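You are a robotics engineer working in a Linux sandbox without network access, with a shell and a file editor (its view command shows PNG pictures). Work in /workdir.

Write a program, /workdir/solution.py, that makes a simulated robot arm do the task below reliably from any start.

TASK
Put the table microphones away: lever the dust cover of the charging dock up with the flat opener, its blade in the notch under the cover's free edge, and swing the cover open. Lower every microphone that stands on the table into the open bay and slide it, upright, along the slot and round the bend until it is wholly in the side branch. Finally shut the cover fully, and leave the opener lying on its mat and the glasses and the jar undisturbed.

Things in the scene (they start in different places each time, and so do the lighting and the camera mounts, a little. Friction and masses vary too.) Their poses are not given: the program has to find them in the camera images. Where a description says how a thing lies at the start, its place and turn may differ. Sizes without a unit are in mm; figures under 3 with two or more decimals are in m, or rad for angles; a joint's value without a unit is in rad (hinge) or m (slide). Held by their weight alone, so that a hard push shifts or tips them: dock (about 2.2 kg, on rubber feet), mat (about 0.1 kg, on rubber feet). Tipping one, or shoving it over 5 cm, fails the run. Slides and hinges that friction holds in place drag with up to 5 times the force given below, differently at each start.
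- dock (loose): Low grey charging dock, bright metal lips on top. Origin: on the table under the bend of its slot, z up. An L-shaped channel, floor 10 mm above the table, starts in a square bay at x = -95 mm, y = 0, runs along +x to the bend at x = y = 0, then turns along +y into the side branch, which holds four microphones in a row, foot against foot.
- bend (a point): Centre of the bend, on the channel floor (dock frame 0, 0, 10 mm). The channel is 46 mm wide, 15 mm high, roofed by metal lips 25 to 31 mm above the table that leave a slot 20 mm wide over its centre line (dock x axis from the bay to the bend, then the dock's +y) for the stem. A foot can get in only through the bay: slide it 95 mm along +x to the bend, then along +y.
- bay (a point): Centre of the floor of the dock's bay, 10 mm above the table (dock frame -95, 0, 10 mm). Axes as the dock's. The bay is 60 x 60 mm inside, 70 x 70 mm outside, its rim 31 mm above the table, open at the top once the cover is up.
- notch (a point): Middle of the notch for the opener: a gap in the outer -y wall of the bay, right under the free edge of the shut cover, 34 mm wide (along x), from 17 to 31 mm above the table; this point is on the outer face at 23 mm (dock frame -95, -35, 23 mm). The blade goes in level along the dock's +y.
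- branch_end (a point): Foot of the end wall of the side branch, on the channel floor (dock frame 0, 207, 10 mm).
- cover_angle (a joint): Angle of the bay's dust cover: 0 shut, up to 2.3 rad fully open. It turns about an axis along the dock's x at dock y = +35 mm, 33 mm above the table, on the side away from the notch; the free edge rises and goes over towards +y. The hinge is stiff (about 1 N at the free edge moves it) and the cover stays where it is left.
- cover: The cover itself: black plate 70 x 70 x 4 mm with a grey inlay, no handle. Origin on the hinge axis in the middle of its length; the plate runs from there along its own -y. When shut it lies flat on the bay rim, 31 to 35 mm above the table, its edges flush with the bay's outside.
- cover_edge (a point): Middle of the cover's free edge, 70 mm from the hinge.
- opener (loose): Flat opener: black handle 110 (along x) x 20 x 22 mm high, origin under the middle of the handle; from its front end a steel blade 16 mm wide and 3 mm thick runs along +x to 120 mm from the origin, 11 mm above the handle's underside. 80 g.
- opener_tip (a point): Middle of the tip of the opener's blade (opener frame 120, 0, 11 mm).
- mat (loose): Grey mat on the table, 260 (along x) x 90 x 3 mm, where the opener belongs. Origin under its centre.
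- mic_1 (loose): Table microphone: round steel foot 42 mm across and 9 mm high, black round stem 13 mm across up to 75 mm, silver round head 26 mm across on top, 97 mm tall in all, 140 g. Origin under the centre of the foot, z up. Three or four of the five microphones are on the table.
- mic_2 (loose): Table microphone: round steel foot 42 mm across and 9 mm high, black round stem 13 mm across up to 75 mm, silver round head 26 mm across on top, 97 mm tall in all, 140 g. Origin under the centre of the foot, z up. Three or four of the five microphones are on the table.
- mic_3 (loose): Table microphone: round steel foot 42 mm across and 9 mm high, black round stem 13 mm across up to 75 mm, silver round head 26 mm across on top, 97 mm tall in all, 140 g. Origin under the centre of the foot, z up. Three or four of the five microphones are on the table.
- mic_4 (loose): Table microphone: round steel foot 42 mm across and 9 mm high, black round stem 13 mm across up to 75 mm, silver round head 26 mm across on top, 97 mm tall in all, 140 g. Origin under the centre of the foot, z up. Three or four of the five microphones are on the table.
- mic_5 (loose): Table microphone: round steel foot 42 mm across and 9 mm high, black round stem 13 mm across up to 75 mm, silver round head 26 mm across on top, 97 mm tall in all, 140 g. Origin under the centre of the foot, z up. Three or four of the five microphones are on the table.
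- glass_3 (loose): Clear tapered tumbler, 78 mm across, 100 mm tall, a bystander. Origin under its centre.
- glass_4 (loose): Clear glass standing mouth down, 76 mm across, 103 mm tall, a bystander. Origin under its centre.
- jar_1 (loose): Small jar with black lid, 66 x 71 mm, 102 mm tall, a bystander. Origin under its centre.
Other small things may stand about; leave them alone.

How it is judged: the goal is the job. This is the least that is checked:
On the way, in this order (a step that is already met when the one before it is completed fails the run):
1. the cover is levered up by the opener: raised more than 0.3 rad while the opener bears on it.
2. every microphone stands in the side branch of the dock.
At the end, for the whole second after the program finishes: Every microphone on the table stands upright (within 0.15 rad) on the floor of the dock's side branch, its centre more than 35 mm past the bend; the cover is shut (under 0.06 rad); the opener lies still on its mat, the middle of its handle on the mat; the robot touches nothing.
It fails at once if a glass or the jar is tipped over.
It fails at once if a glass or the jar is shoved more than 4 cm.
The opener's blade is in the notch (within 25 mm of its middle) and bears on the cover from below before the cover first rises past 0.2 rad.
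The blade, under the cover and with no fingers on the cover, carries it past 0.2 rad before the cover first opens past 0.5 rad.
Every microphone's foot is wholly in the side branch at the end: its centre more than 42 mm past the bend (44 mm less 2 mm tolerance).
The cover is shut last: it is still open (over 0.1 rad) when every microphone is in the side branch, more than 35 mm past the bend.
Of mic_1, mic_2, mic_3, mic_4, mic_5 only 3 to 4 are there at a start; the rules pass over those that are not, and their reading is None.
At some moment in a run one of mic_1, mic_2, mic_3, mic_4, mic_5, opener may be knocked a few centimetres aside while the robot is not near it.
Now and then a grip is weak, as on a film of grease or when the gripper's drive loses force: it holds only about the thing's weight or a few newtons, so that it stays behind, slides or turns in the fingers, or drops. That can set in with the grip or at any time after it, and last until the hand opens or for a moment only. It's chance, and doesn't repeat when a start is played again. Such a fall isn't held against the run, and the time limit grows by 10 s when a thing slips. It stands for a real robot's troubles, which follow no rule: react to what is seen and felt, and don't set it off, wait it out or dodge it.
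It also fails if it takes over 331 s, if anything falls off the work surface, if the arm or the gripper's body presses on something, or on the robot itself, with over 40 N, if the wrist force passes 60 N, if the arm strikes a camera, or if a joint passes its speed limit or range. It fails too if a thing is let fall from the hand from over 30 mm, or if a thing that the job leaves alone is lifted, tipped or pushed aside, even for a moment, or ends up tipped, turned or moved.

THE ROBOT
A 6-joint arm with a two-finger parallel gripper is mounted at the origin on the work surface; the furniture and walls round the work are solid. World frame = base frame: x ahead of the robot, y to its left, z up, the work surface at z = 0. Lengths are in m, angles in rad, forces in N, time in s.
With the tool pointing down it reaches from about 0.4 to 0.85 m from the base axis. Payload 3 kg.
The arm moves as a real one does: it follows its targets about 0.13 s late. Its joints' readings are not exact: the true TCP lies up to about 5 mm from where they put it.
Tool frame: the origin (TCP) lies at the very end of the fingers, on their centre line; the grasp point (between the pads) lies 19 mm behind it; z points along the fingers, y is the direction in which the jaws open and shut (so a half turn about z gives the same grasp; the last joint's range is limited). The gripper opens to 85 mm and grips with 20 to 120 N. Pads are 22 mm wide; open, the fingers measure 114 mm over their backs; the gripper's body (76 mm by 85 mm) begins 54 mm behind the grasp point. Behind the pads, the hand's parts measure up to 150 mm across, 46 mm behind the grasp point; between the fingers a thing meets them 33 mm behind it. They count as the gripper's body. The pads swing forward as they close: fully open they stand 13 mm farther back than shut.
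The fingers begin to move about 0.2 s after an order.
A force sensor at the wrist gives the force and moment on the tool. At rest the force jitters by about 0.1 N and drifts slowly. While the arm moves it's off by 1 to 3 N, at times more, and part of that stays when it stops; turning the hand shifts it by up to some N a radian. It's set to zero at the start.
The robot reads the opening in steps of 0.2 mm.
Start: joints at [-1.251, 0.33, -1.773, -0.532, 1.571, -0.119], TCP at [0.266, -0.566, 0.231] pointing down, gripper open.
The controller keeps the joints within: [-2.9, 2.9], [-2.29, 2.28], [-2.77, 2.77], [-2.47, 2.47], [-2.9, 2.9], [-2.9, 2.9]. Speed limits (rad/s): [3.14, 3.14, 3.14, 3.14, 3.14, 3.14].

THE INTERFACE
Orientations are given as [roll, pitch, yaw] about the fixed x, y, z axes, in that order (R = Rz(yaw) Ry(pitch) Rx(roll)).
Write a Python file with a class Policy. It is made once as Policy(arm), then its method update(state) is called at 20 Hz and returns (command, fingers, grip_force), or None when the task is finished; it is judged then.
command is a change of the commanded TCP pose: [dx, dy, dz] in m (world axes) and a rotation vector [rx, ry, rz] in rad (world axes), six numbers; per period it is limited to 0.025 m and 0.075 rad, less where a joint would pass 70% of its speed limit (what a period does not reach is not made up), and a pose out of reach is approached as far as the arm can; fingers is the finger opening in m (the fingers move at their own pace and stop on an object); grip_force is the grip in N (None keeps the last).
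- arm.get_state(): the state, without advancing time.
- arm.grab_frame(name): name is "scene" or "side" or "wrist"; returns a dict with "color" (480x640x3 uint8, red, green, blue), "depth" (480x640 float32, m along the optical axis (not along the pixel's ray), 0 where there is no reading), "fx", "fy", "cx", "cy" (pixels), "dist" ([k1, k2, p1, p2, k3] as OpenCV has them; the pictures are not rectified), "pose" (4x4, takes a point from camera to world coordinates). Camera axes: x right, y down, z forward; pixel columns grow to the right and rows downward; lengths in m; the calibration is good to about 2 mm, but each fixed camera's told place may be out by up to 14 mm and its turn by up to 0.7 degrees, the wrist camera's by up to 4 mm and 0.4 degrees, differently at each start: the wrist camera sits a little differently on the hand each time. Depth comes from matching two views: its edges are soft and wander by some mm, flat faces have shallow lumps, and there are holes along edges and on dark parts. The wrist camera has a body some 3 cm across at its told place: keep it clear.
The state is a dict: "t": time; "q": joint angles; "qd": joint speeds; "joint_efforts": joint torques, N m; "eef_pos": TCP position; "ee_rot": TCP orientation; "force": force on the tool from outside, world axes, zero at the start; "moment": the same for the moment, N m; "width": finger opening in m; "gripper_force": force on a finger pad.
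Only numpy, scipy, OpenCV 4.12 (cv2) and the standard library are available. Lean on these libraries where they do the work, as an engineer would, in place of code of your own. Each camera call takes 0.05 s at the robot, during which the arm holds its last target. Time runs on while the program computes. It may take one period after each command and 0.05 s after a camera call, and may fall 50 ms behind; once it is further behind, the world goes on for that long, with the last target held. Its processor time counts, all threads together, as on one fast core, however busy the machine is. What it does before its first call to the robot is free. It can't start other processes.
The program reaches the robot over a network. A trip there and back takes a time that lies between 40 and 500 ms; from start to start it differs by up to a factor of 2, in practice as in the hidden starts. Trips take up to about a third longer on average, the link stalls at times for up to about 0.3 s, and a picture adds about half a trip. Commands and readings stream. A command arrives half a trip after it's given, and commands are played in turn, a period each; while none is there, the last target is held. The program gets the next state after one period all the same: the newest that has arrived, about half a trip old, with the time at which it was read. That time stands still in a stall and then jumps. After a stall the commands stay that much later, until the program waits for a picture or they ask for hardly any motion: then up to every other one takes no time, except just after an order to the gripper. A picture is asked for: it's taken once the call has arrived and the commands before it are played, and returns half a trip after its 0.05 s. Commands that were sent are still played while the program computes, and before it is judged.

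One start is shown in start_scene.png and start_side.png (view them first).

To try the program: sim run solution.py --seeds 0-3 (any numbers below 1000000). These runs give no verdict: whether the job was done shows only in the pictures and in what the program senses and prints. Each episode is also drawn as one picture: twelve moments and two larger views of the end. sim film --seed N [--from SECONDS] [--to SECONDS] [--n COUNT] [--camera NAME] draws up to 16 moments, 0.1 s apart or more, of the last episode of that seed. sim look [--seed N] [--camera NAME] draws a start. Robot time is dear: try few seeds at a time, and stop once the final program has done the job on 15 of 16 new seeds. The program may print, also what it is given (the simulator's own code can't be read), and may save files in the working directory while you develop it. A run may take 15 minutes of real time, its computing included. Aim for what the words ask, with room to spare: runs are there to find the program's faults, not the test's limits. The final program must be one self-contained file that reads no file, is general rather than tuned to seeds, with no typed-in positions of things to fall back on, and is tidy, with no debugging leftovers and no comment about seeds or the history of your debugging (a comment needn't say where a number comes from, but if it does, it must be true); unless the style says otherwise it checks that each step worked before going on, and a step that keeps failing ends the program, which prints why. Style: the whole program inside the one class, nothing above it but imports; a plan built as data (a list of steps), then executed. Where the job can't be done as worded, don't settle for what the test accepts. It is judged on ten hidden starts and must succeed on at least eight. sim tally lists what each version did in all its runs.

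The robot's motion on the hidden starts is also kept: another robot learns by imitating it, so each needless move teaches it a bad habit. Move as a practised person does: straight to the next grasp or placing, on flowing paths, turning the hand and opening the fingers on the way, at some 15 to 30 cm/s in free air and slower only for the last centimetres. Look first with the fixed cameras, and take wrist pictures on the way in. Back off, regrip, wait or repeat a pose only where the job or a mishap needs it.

View /workdir/start_scene.png

View /workdir/start_side.png

```bash
cd /workdir; ls -la; sim --help; sim run --help; sim look --help; sim film --help; nproc; python3 -c "import sys,numpy,scipy,cv2;print(sys.version,numpy.__version__,scipy.__version__)"; python3 -c "import matplotlib"
```

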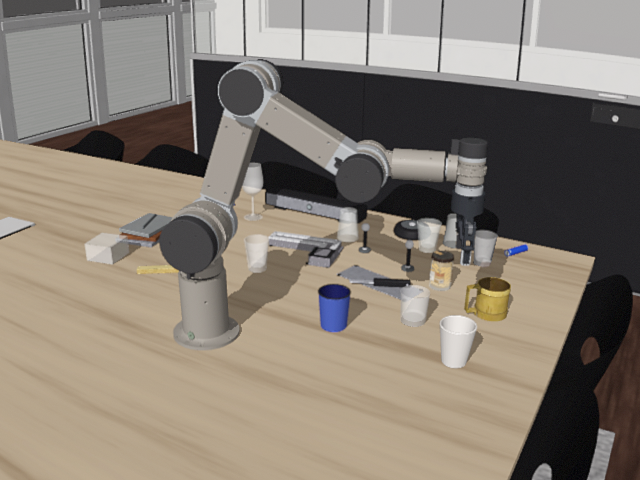

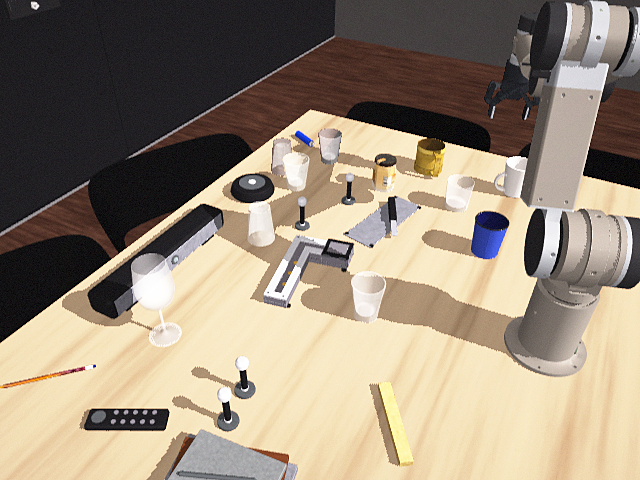

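```text
total 932
drwxr-xr-x  3 agent agent   4096 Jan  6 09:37 .
drwxr-xr-x 23 root  root    4096 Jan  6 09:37 ..
drwxr-xr-x  2 agent agent   4096 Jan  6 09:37 pics
-rw-r--r--  1 agent agent 399611 Jan  1  1970 start_scene.png
-rw-r--r--  1 agent agent 538853 Jan  1  1970 start_side.png
usage: sim [-h] {run,look,film,tally} ...

positional arguments:
  {run,look,film,tally}

options:
  -h, --help            show this help message and exit
usage: sim run [-h] [--seeds SEEDS] [--film] program

positional arguments:
  program

options:
  -h, --help     show this help message and exit
  --seeds SEEDS
  --film
usage: sim look [-h] [--seed SEED] [--camera CAMERA]

options:
  -h, --help       show this help message and exit
  --seed SEED
  --camera CAMERA
usage: sim film [-h] [--seed SEED] [--from START] [--to STOP] [--n N]
                [--camera CAMERA]

options:
  -h, --help       show this help message and exit
  --seed SEED
  --from START
  --to STOP
  --n N
  --camera CAMERA
4
3.13.15 (main, Aug  5 2026, 12:25:43) [GCC 15.3.0] 2.3.5 1.16.1
Traceback (most recent call last):
  File "<string>", line 1, in <module>
    import matplotlib
ModuleNotFoundError: No module named 'matplotlib'
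```

```bash
cd /workdir; ls pics; for s in 1 2 3; do sim look --seed $s --camera side; done; sim look --seed 1 --camera wrist; sim look --seed 1; sim tally; ls pics
```

```text
picture: /workdir/pics/look_1.png
picture: /workdir/pics/look_2.png
picture: /workdir/pics/look_3.png
picture: /workdir/pics/look_4.png
picture: /workdir/pics/look_5.png
no runs yet
look_1.png
look_2.png
look_3.png
look_4.png
look_5.png
```

View /workdir/pics/look_1.png

View /workdir/pics/look_2.png

View /workdir/pics/look_3.png

View /workdir/pics/look_4.png

View /workdir/pics/look_5.png

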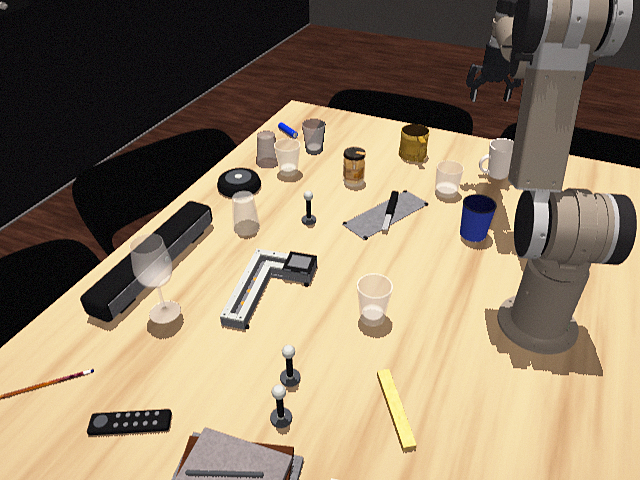

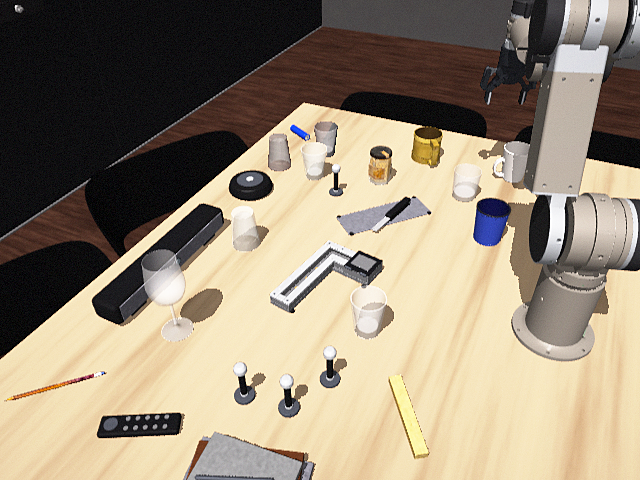

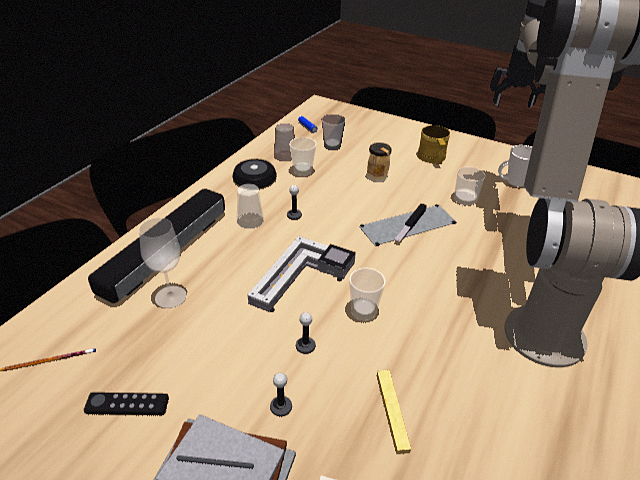

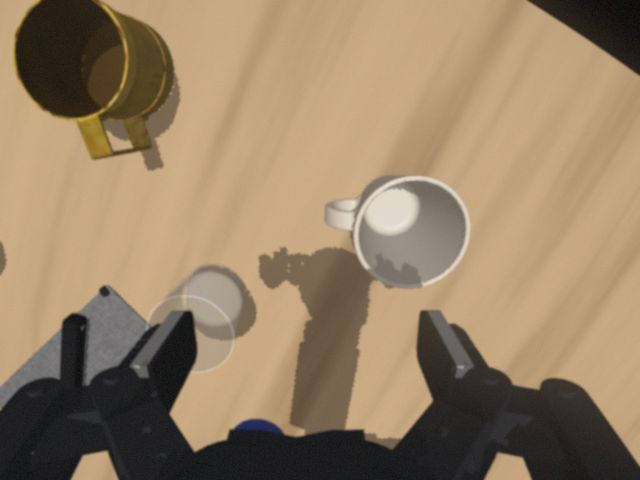

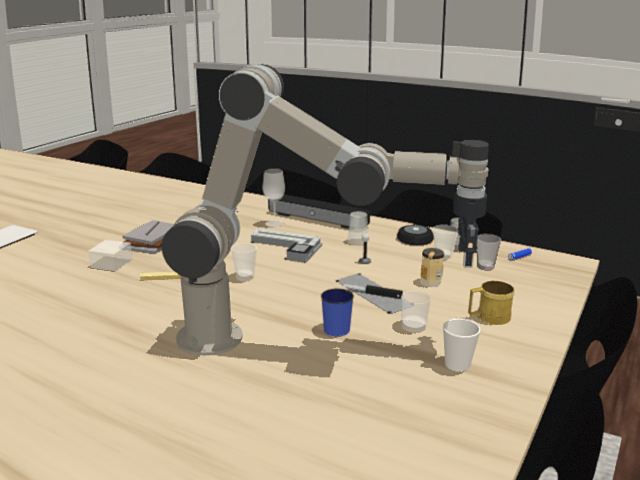

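```bash
cd /workdir; mkdir -p data; cat > probe0.py <<'E'
import numpy as np, pickle, time, os
class Policy:
    def __init__(s, arm):
        s.arm=arm
        st=arm.get_state(); print(st)
        d={'state':st}
        for n in ['scene','side','wrist']:
            d[n]=arm.grab_frame(n); print(n, arm.get_state()['t'])
        d['side2']=arm.grab_frame('side')
        k=len([f for f in os.listdir('/workdir/data') if f.startswith('s0')])
        pickle.dump(d,open('/workdir/data/s0_%d_%d.pkl'%(k,os.getpid()),'wb'))
        for n in ['scene','side','wrist']:
            print(n,{k:v for k,v in d[n].items() if k not in('color','depth')})
        s.n=0
    def update(s,st):
        s.n+=1
        print(st['t'],end=' ')
        if s.n>5: return None
        return np.zeros(6),0.085,None
E
time sim run probe0.py --seeds 0-3; ls data pics
```

```text
seed 0: ran (2.4 s)
  peaks (forces smoothed over 0.04 s; joint_speed as a share of its limit): {'wrist_N': 0.03, 'joint_speed': 0.0}
  printed:
    {'t': 0.0, 'q': array([-1.25104215,  0.33037152, -1.77323517, -0.53166204,  1.57079956,
           -0.11906287]), 'qd': array([ 0.00166232, -0.00074385, -0.00273022, -0.0010552 , -0.0026648 ,
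           -0.00024657]), 'joint_efforts': array([ 1.47242033e-02, -4.94548646e+01,  2.30450285e+01, -5.66334978e+00,
           -2.05102575e-03,  8.18653933e-03]), 'eef_pos': array([ 0.26542852, -0.56559072,  0.23075794]), 'ee_rot': array([-3.14145305e+00,  1.13980579e-03, -1.13197920e+00]), 'force': array([0., 0., 0.]), 'moment': array([-2.87080981e-05, -4.03932112e-04,  2.44342735e-04]), 'gripper_force': 0.0, 'width': 0.08537700000000001}
    scene 0.15
    side 0.35
    wrist 0.55
    scene {'fx': 635.9514465647553, 'fy': 635.9514465647553, 'cx': 316.06526758440685, 'cy': 245.05433950698182, 'dist': array([-0.17775424,  0.        ,  0.        ,  0.        ,  0.        ]), 'pose': array([[ 0.49148225, -0.35034204,  0.79731151, -1.09258828],
           [-0.87013357, -0.15945434,  0.46630664, -0.97544401],
           [-0.03623204, -0.92294895, -0.38321335,  0.84038414],
           [ 0.        ,  0.        ,  0.        ,  1.        ]])}
    side {'fx': 530.6064209961258, 'fy': 530.6064209961258, 'cx': 317.5303640719355, 'cy': 240.94499818205668, 'dist': array([-0.0004674,  0.       ,  0.       ,  0.       ,  0.       ]), 'pose': array([[-0.89822901, -0.26829623,  0.34814045,  0.0838066 ],
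           [-0.43945501,  0.56261486, -0.70024554,  0.92481198],
           [-0.00799575, -0.78197292, -0.62326111,  0.87092818],
           [ 0.        ,  0.        ,  0.        ,  1.        ]])}
    wrist {'fx': 384.85153299556487, 'fy': 384.85153299556487, 'cx': 321.18029803189836, 'cy': 237.13714876051634, 'dist': array([-0.08585124,  0.        ,  0.        ,  0.        ,  0.        ]), 'pose': array([[-9.04824262e-01, -4.06258784e-01, -1.27463149e-01,
             2.94491848e-01],
           [-4.25785179e-01,  8.63196859e-01,  2.71289816e-01,
            -6.36579057e-01],
           [-1.88081361e-04,  2.99741528e-01, -9.54020430e-01,
             3.73635601e-01],
           [ 0.00000000e+00,  0.00000000e+00,  0.00000000e+00,
             1.00000000e+00]])}
    0.75 0.8 0.85 0.9083 0.9583 1.0 
seed 1: ran (2.64 s)
  peaks (forces smoothed over 0.04 s; joint_speed as a share of its limit): {'wrist_N': 0.03, 'joint_speed': 0.0}
  printed:
    {'t': 0.0, 'q': array([-1.25101286,  0.33039836, -1.77327602, -0.53169119,  1.57080783,
           -0.11898539]), 'qd': array([-4.31413763e-04,  7.32085694e-04, -2.28365734e-03,  7.88972523e-05,
            3.16141770e-03,  2.39524228e-03]), 'joint_efforts': array([ 1.91510275e-02, -4.94816336e+01,  2.30551321e+01, -5.66031817e+00,
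            2.05070851e-02,  1.90310479e-02]), 'eef_pos': array([ 0.26544361, -0.56557248,  0.2307275 ]), 'ee_rot': array([-3.14144034e+00,  1.17710193e-03, -1.13202739e+00]), 'force': array([0., 0., 0.]), 'moment': array([0.0046818 , 0.00312102, 0.00176415]), 'gripper_force': 0.0, 'width': 0.08537700000000001}
    scene 0.1833
    side 0.4417
    wrist 0.7
    scene {'fx': 635.9514465647553, 'fy': 635.9514465647553, 'cx': 316.06526758440685, 'cy': 245.05433950698182, 'dist': array([-0.17775424,  0.        ,  0.        ,  0.        ,  0.        ]), 'pose': array([[ 0.50569243, -0.32921272,  0.79742971, -1.07295626],
           [-0.86268998, -0.18609368,  0.47025008, -0.9547224 ],
           [-0.00641568, -0.92573653, -0.37811468,  0.8353916 ],
           [ 0.        ,  0.        ,  0.        ,  1.        ]])}
    side {'fx': 530.6064209961258, 'fy': 530.6064209961258, 'cx': 317.5303640719355, 'cy': 240.94499818205668, 'dist': array([-0.0004674,  0.       ,  0.       ,  0.       ,  0.       ]), 'pose': array([[-0.90752935, -0.26388084,  0.32673749,  0.10161209],
           [-0.41997989,  0.57522364, -0.70195061,  0.92897198],
           [-0.00271581, -0.77426395, -0.63285698,  0.89509215],
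           [ 0.        ,  0.        ,  0.        ,  1.        ]])}
    wrist {'fx': 384.85153299556487, 'fy': 384.85153299556487, 'cx': 321.18029803189836, 'cy': 237.13714876051634, 'dist': array([-0.08585124,  0.        ,  0.        ,  0.        ,  0.        ]), 'pose': array([[-9.04824346e-01, -4.06258557e-01, -1.27463281e-01,
             2.94490160e-01],
           [-4.25785002e-01,  8.63196914e-01,  2.71289919e-01,
            -6.36579514e-01],
           [-1.87940176e-04,  2.99741677e-01, -9.54020383e-01,
             3.73633435e-01],
           [ 0.00000000e+00,  0.00000000e+00,  0.00000000e+00,
             1.00000000e+00]])}
    0.95 1.0 1.05 1.0917 1.15 1.2 
seed 2: ran (2.49 s)
  peaks (forces smoothed over 0.04 s; joint_speed as a share of its limit): {'wrist_N': 0.03, 'joint_speed': 0.0}
  printed:
    {'t': 0.0, 'q': array([-1.25097343,  0.33039937, -1.77325718, -0.53166477,  1.57077596,
           -0.11896189]), 'qd': array([-0.00080898, -0.00115827,  0.00222719,  0.00129731,  0.00169435,
           -0.00247287]), 'joint_efforts': array([ 1.47975383e-02, -4.94996280e+01,  2.30442308e+01, -5.66375674e+00,
           -1.98702221e-04, -1.46838396e-02]), 'eef_pos': array([ 0.26545943, -0.56556547,  0.23073023]), 'ee_rot': array([-3.14147100e+00,  1.18941637e-03, -1.13201146e+00]), 'force': array([0., 0., 0.]), 'moment': array([-7.18709858e-05,  6.80163670e-04,  5.12906970e-04]), 'gripper_force': 0.0, 'width': 0.08537700000000001}
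    scene 0.1583
    side 0.3833
    wrist 0.6
    scene {'fx': 635.9514465647553, 'fy': 635.9514465647553, 'cx': 316.06526758440685, 'cy': 245.05433950698182, 'dist': array([-0.17775424,  0.        ,  0.        ,  0.        ,  0.        ]), 'pose': array([[ 0.50592447, -0.33023524,  0.79685954, -1.09981681],
           [-0.86257323, -0.19068967,  0.46862017, -0.96929815],
           [-0.00280202, -0.92443612, -0.38132664,  0.84104457],
           [ 0.        ,  0.        ,  0.        ,  1.        ]])}
    side {'fx': 530.6064209961258, 'fy': 530.6064209961258, 'cx': 317.5303640719355, 'cy': 240.94499818205668, 'dist': array([-0.0004674,  0.       ,  0.       ,  0.       ,  0.       ]), 'pose': array([[-0.89525812, -0.26296756,  0.35966784,  0.10890437],
           [-0.4447565 ,  0.57554497, -0.68625042,  0.92884771],
           [-0.02654341, -0.77433588, -0.63221784,  0.89159417],
           [ 0.        ,  0.        ,  0.        ,  1.        ]])}
    wrist {'fx': 384.85153299556487, 'fy': 384.85153299556487, 'cx': 321.18029803189836, 'cy': 237.13714876051634, 'dist': array([-0.08585124,  0.        ,  0.        ,  0.        ,  0.        ]), 'pose': array([[-9.04824348e-01, -4.06258572e-01, -1.27463216e-01,
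             2.94489964e-01],
           [-4.25784997e-01,  8.63196963e-01,  2.71289769e-01,
            -6.36583152e-01],
           [-1.87933259e-04,  2.99741514e-01, -9.54020435e-01,
             3.73630837e-01],
           [ 0.00000000e+00,  0.00000000e+00,  0.00000000e+00,
             1.00000000e+00]])}
    0.825 0.8667 0.925 0.975 1.0167 1.0667 
seed 3: ran (2.52 s)
  peaks (forces smoothed over 0.04 s; joint_speed as a share of its limit): {'wrist_N': 0.03, 'joint_speed': 0.0}
  printed:
    {'t': 0.0, 'q': array([-1.25100184,  0.33039409, -1.77328644, -0.5316681 ,  1.57084726,
           -0.11900083]), 'qd': array([-0.0013076 ,  0.00171113,  0.00063316,  0.00190001, -0.00073836,
           -0.00176185]), 'joint_efforts': array([-2.28820169e-03, -4.95298603e+01,  2.30396318e+01, -5.64085437e+00,
            9.43439003e-03, -2.90649596e-03]), 'eef_pos': array([ 0.26545547, -0.56555812,  0.23071955]), 'ee_rot': array([-3.14139771e+00,  1.20145958e-03, -1.13200093e+00]), 'force': array([0., 0., 0.]), 'moment': array([-0.00368572,  0.00057729,  0.00280972]), 'gripper_force': 0.0, 'width': 0.08537700000000001}
    scene 0.1667
    side 0.3917
    wrist 0.6167
    scene {'fx': 635.9514465647553, 'fy': 635.9514465647553, 'cx': 316.06526758440685, 'cy': 245.05433950698182, 'dist': array([-0.17775424,  0.        ,  0.        ,  0.        ,  0.        ]), 'pose': array([[ 0.52347008, -0.31180511,  0.79294177, -1.08766076],
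           [-0.85159505, -0.22167149,  0.47502382, -0.95581527],
           [ 0.02765773, -0.92392604, -0.38157008,  0.8458877 ],
           [ 0.        ,  0.        ,  0.        ,  1.        ]])}
    side {'fx': 530.6064209961258, 'fy': 530.6064209961258, 'cx': 317.5303640719355, 'cy': 240.94499818205668, 'dist': array([-0.0004674,  0.       ,  0.       ,  0.       ,  0.       ]), 'pose': array([[-0.87664382, -0.31874155,  0.36041566,  0.08324196],
           [-0.48053443,  0.54245203, -0.68908087,  0.92996315],
           [ 0.0241305 , -0.77727062, -0.62870351,  0.88968782],
           [ 0.        ,  0.        ,  0.        ,  1.        ]])}
    wrist {'fx': 384.85153299556487, 'fy': 384.85153299556487, 'cx': 321.18029803189836, 'cy': 237.13714876051634, 'dist': array([-0.08585124,  0.        ,  0.        ,  0.        ,  0.        ]), 'pose': array([[-9.04824186e-01, -4.06258921e-01, -1.27463256e-01,
             2.94491221e-01],
           [-4.25785342e-01,  8.63196697e-01,  2.71290076e-01,
            -6.36579976e-01],
           [-1.88152030e-04,  2.99741808e-01, -9.54020342e-01,
             3.73634148e-01],
           [ 0.00000000e+00,  0.00000000e+00,  0.00000000e+00,
             1.00000000e+00]])}
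    0.8417 0.8917 0.9417 0.9917 1.0417 1.0917 
seed 0 drawn, picture: /workdir/pics/film_4_0.png
seed 1 drawn, picture: /workdir/pics/film_4_1.png
seed 2 drawn, picture: /workdir/pics/film_4_2.png
seed 3 drawn, picture: /workdir/pics/film_4_3.png
4 run
data:
s0_0_969.pkl
s0_1_966.pkl
s0_2_962.pkl
s0_3_964.pkl

pics:
film_4_0.png
film_4_1.png
film_4_2.png
film_4_3.png
look_1.png
look_2.png
look_3.png
look_4.png
look_5.png

real	0m13.771s
user	0m0.024s
sys	0m0.004s
```

```bash
cd /workdir; cat > util.py <<'E'
import numpy as np, cv2, pickle, glob
def cloud(f):
    K=np.array([[f['fx'],0,f['cx']],[0,f['fy'],f['cy']],[0,0,1]])
    u,v=np.meshgrid(np.arange(640.),np.arange(480.))
    n=cv2.undistortPoints(np.stack([u,v],-1).reshape(-1,1,2),K,f['dist']).reshape(480,640,2)
    d=f['depth'][...,None]
    P=np.concatenate([n*d,d],-1)@f['pose'][:3,:3].T+f['pose'][:3,3]
    P[f['depth']<=0]=np.nan
    return P
def proj(f,P):
    K=np.array([[f['fx'],0,f['cx']],[0,f['fy'],f['cy']],[0,0,1]])
    Q=(P.reshape(-1,3)-f['pose'][:3,3])@f['pose'][:3,:3]
    n=Q[:,:2]/Q[:,2:]
    n=n*(1+f['dist'][0]*(n**2).sum(1,keepdims=True))
    return (n*[f['fx'],f['fy']]+[f['cx'],f['cy']]).reshape(P.shape[:-1]+(2,))
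def ortho(f,z,x0,x1,y0,y1,res):
    X,Y=np.meshgrid(np.arange(x0,x1,res),np.arange(y1,y0,-res))
    uv=proj(f,np.stack([X,Y,X*0+z],-1)).astype(np.float32)
    return cv2.remap(f['color'],uv[...,0],uv[...,1],cv2.INTER_LINEAR)[...,::-1].copy()
def hcol(z,lo=-0.01,hi=0.11):
    im=cv2.applyColorMap(np.clip(np.nan_to_num((z-lo)/(hi-lo))*255,0,255).astype(np.uint8),cv2.COLORMAP_TURBO)
    im[np.isnan(z)]=0
    return im
E
cat > v.py <<'E'
from util import *
fs=sorted(glob.glob('data/s0*'))
d=pickle.load(open(fs[0],'rb'))
f=d['side'];P=cloud(f)
a=np.hstack([f['color'][...,::-1],hcol(P[...,2])])
f=d['scene'];P=cloud(f)
b=np.hstack([f['color'][...,::-1],hcol(P[...,2])])
f=d['wrist'];P=cloud(f)
c=np.hstack([f['color'][...,::-1],hcol(P[...,2])])
cv2.imwrite('a.png',np.vstack([a,b,c]))
ims=[]
for fn in fs:
    d=pickle.load(open(fn,'rb'))
    im=ortho(d['side'],0,0,1,-.7,.6,.002)
    for x in np.arange(0,1,.1): cv2.line(im,(int(x/.002),0),(int(x/.002),700),(255,0,0),1)
    for y in np.arange(0,1.3,.1): cv2.line(im,(0,int(y/.002)),(700,int(y/.002)),(255,0,0) if abs(y-.6)>.01 else (0,0,255),1)
    ims.append(im)
cv2.imwrite('b.png',np.vstack([np.hstack(ims[:2]),np.hstack(ims[2:])]))
from scipy.spatial.transform import Rotation as R
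T=np.eye(4);T[:3,:3]=R.from_euler('xyz',d['state']['ee_rot']).as_matrix();T[:3,3]=d['state']['eef_pos']
print(np.round(np.linalg.inv(T)@d['wrist']['pose'],4))
E
python3 v.py
```

View /workdir/a.png

View /workdir/b.png

```text
[[ 1.000e-03 -9.544e-01 -2.987e-01  7.640e-02]
 [ 1.000e+00  1.000e-03  3.000e-04  3.800e-03]
 [ 0.000e+00 -2.987e-01  9.544e-01 -1.430e-01]
 [ 0.000e+00  0.000e+00  0.000e+00  1.000e+00]]
```

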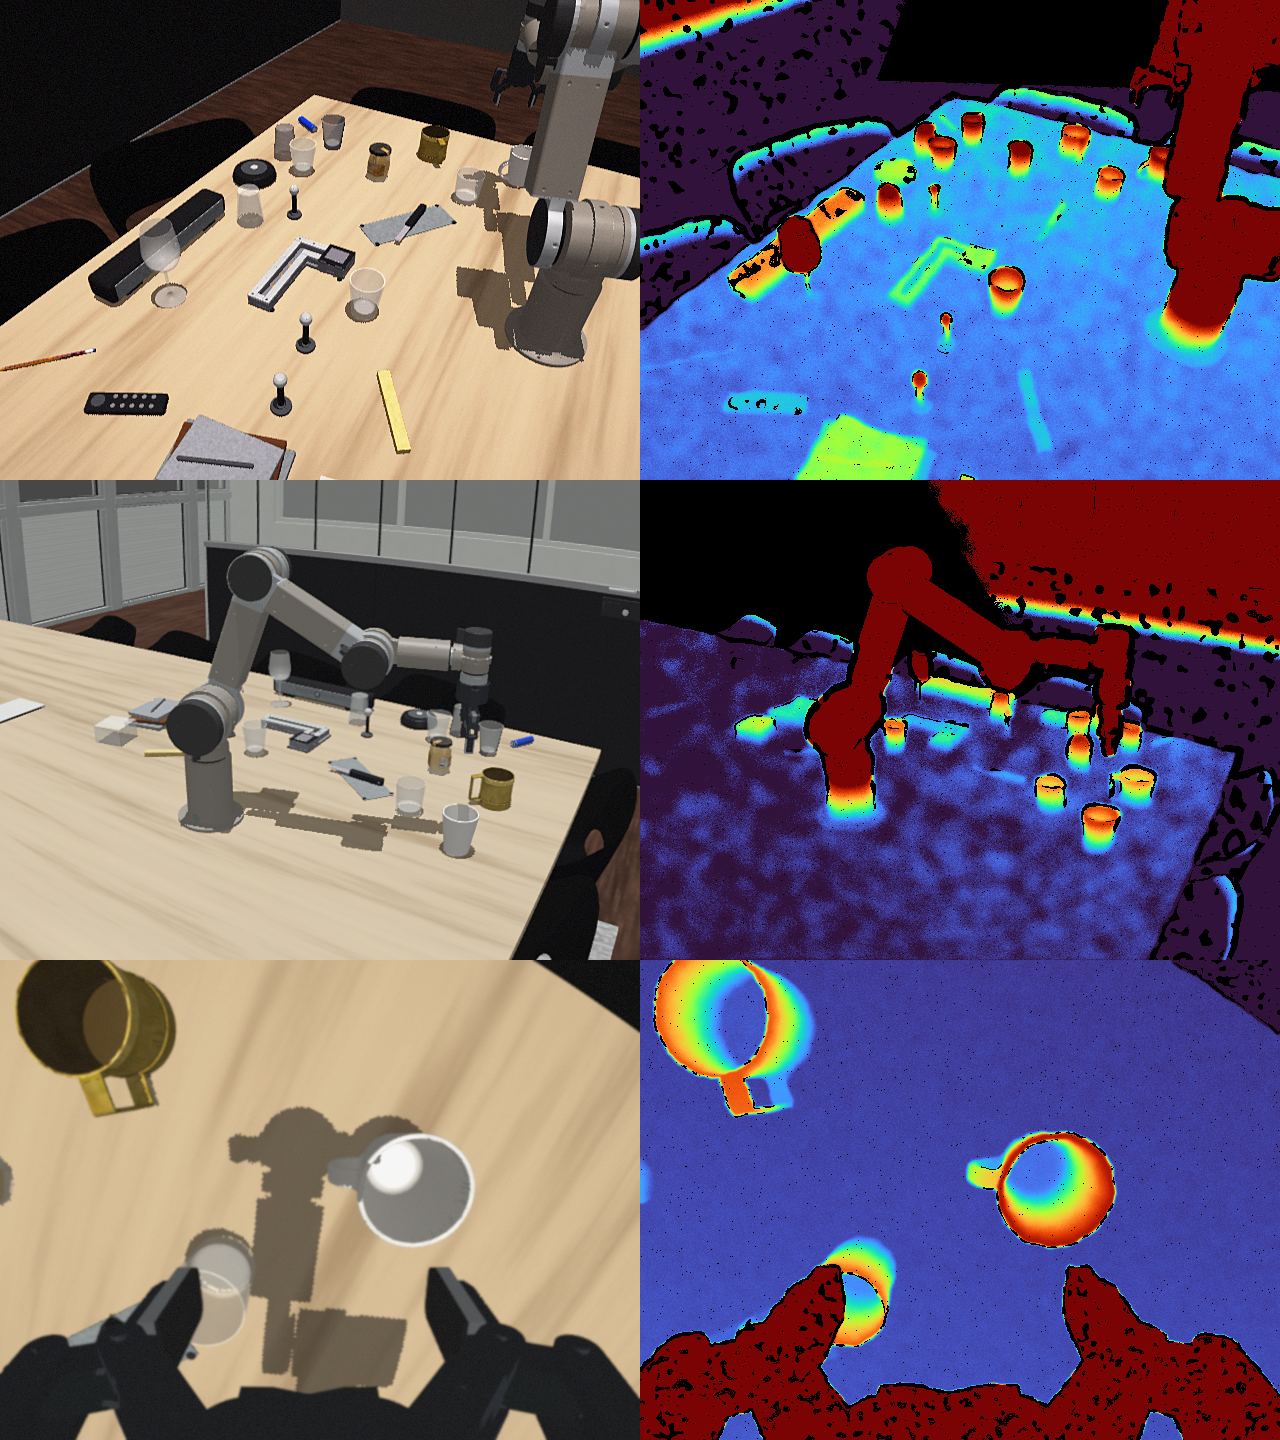

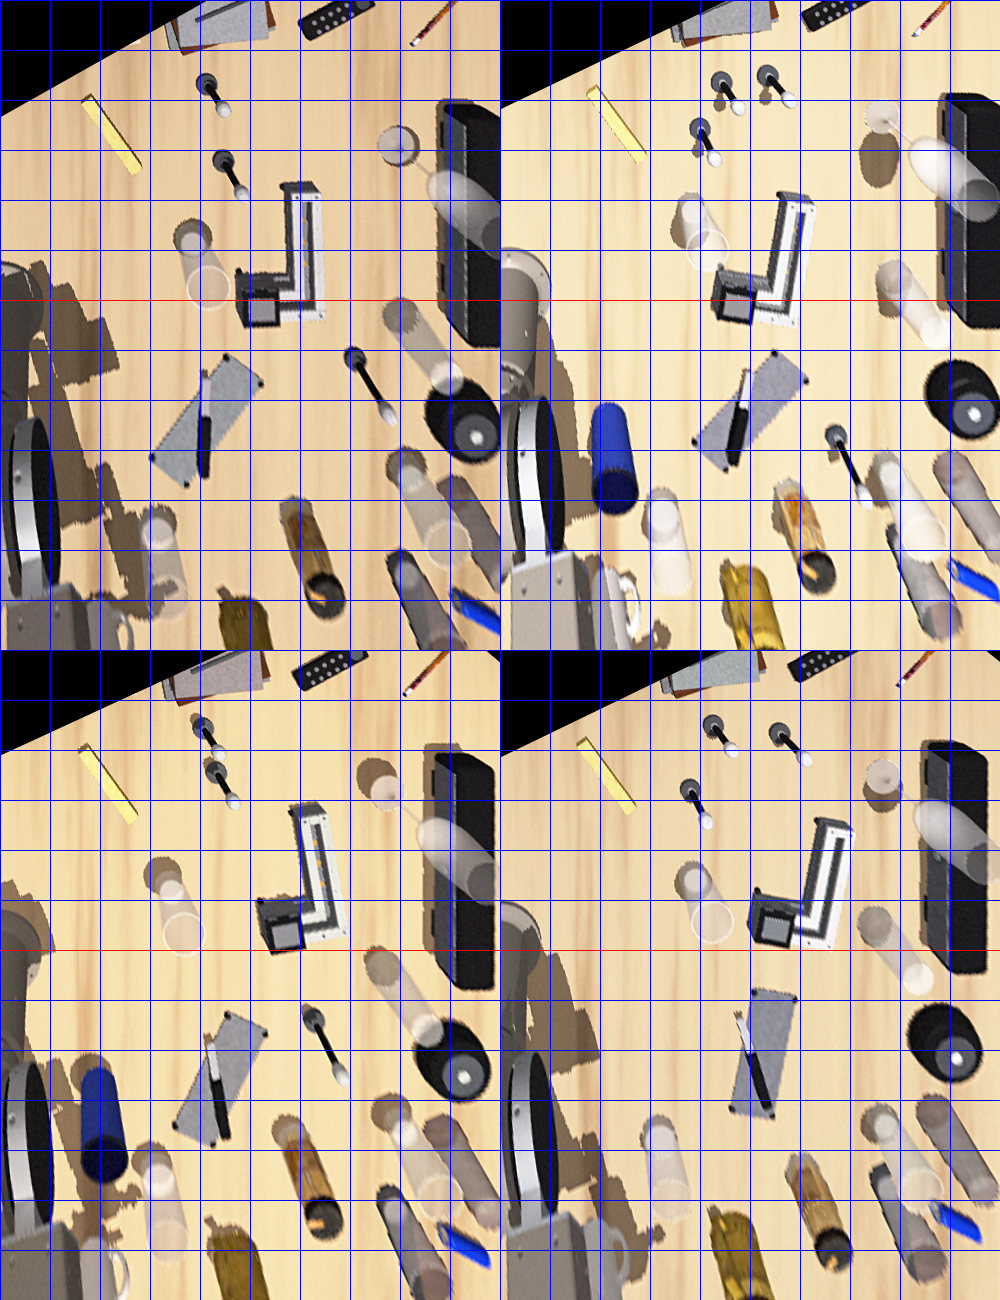

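```bash
cd /workdir; cat > probe1.py <<'E'
import numpy as np, pickle, time, os
from scipy.spatial.transform import Rotation as R
class Policy:
    def __init__(s, arm):
        s.arm=arm; s.g=s.run(); s.log=[]; s.fr=[]; s.w=0.085
    def update(s,st):
        s.st=st
        c=next(s.g,None)
        if c is None:
            fn='/workdir/data/p1_%d.pkl'%os.getpid(); print(fn)
            pickle.dump((s.log,s.fr),open(fn,'wb')); return None
        s.log.append((st,s.p.copy(),s.yaw))
        return c,s.w,40
    def go(s,p,yaw):
        p0,y0=s.p.copy(),s.yaw; p=np.array(p)
        n=int(max(np.linalg.norm(p-p0)/.2,abs(yaw-y0)/.9,.6)*20)
        for i in range(1,n+1):
            a=.5-.5*np.cos(np.pi*i/n); q=p0+a*(p-p0); y=y0+a*(yaw-y0)
            c=np.r_[q-s.p,0,0,y-s.yaw]; s.p,s.yaw=q,y
            yield c
    def snap(s,n='wrist'):
        f=s.arm.grab_frame(n); f['name']=n; f['cmd']=(s.p.copy(),s.yaw); s.fr.append(f)
    def run(s):
        s.p=s.st['eef_pos'].copy(); s.yaw=s.st['ee_rot'][2]
        s.snap('side'); s.snap('wrist')
        h=np.pi/2
        for p in [(.43,-.24,.14),(.52,-.04,.15),(.52,.03,.13),(.6,.12,.14),(.48,.35,.15)]:
            yield from s.go(p,h)
            s.snap()
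            for i in range(12): yield np.zeros(6)
            s.snap()
        s.w=0
        for i in range(25): yield np.zeros(6)
        s.snap(); s.snap('side')
E
sim run probe1.py --seeds 0-1
cat > probe0.py <<'E'
import numpy as np, pickle, time, os
class Policy:
    def __init__(s, arm):
        d={'state':arm.get_state()}
        for n in ['side','wrist','scene']: d[n]=arm.grab_frame(n)
        fn='/workdir/data/s0_x_%d.pkl'%os.getpid(); print(fn)
        pickle.dump(d,open(fn,'wb'))
    def update(s,st): return None
E
sim run probe0.py --seeds 4-23 | grep -E "ran|pkl" | paste - -
```

```text
seed 0: ran (14.92 s)
  peaks (forces smoothed over 0.04 s; joint_speed as a share of its limit): {'wrist_N': 1.85, 'joint_speed': 0.35}
  printed:
    /workdir/data/p1_1076.pkl
seed 1: ran (15.67 s)
  peaks (forces smoothed over 0.04 s; joint_speed as a share of its limit): {'wrist_N': 1.81, 'joint_speed': 0.35}
  printed:
    /workdir/data/p1_1077.pkl
seed 0 drawn, picture: /workdir/pics/film_6_0.png
seed 1 drawn, picture: /workdir/pics/film_6_1.png
2 run
seed 4: ran (1.83 s)	    /workdir/data/s0_x_1116.pkl
seed 5: ran (2.01 s)	    /workdir/data/s0_x_1119.pkl
seed 6: ran (1.98 s)	    /workdir/data/s0_x_1117.pkl
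seed 7: ran (1.87 s)	    /workdir/data/s0_x_1122.pkl
seed 8: ran (1.92 s)	    /workdir/data/s0_x_1148.pkl
seed 9: ran (1.94 s)	    /workdir/data/s0_x_1151.pkl
seed 10: ran (2.05 s)	    /workdir/data/s0_x_1154.pkl
seed 11: ran (2.11 s)	    /workdir/data/s0_x_1158.pkl
seed 12: ran (1.85 s)	    /workdir/data/s0_x_1181.pkl
seed 13: ran (2.0 s)	    /workdir/data/s0_x_1184.pkl
seed 14: ran (2.02 s)	    /workdir/data/s0_x_1187.pkl
seed 15: ran (1.88 s)	    /workdir/data/s0_x_1190.pkl
seed 16: ran (2.05 s)	    /workdir/data/s0_x_1214.pkl
seed 17: ran (1.82 s)	    /workdir/data/s0_x_1217.pkl
seed 18: ran (2.1 s)	    /workdir/data/s0_x_1220.pkl
seed 19: ran (2.02 s)	    /workdir/data/s0_x_1223.pkl
seed 20: ran (2.01 s)	    /workdir/data/s0_x_1246.pkl
seed 21: ran (1.97 s)	    /workdir/data/s0_x_1249.pkl
seed 22: ran (1.84 s)	    /workdir/data/s0_x_1252.pkl
seed 23: ran (2.11 s)	    /workdir/data/s0_x_1255.pkl
```

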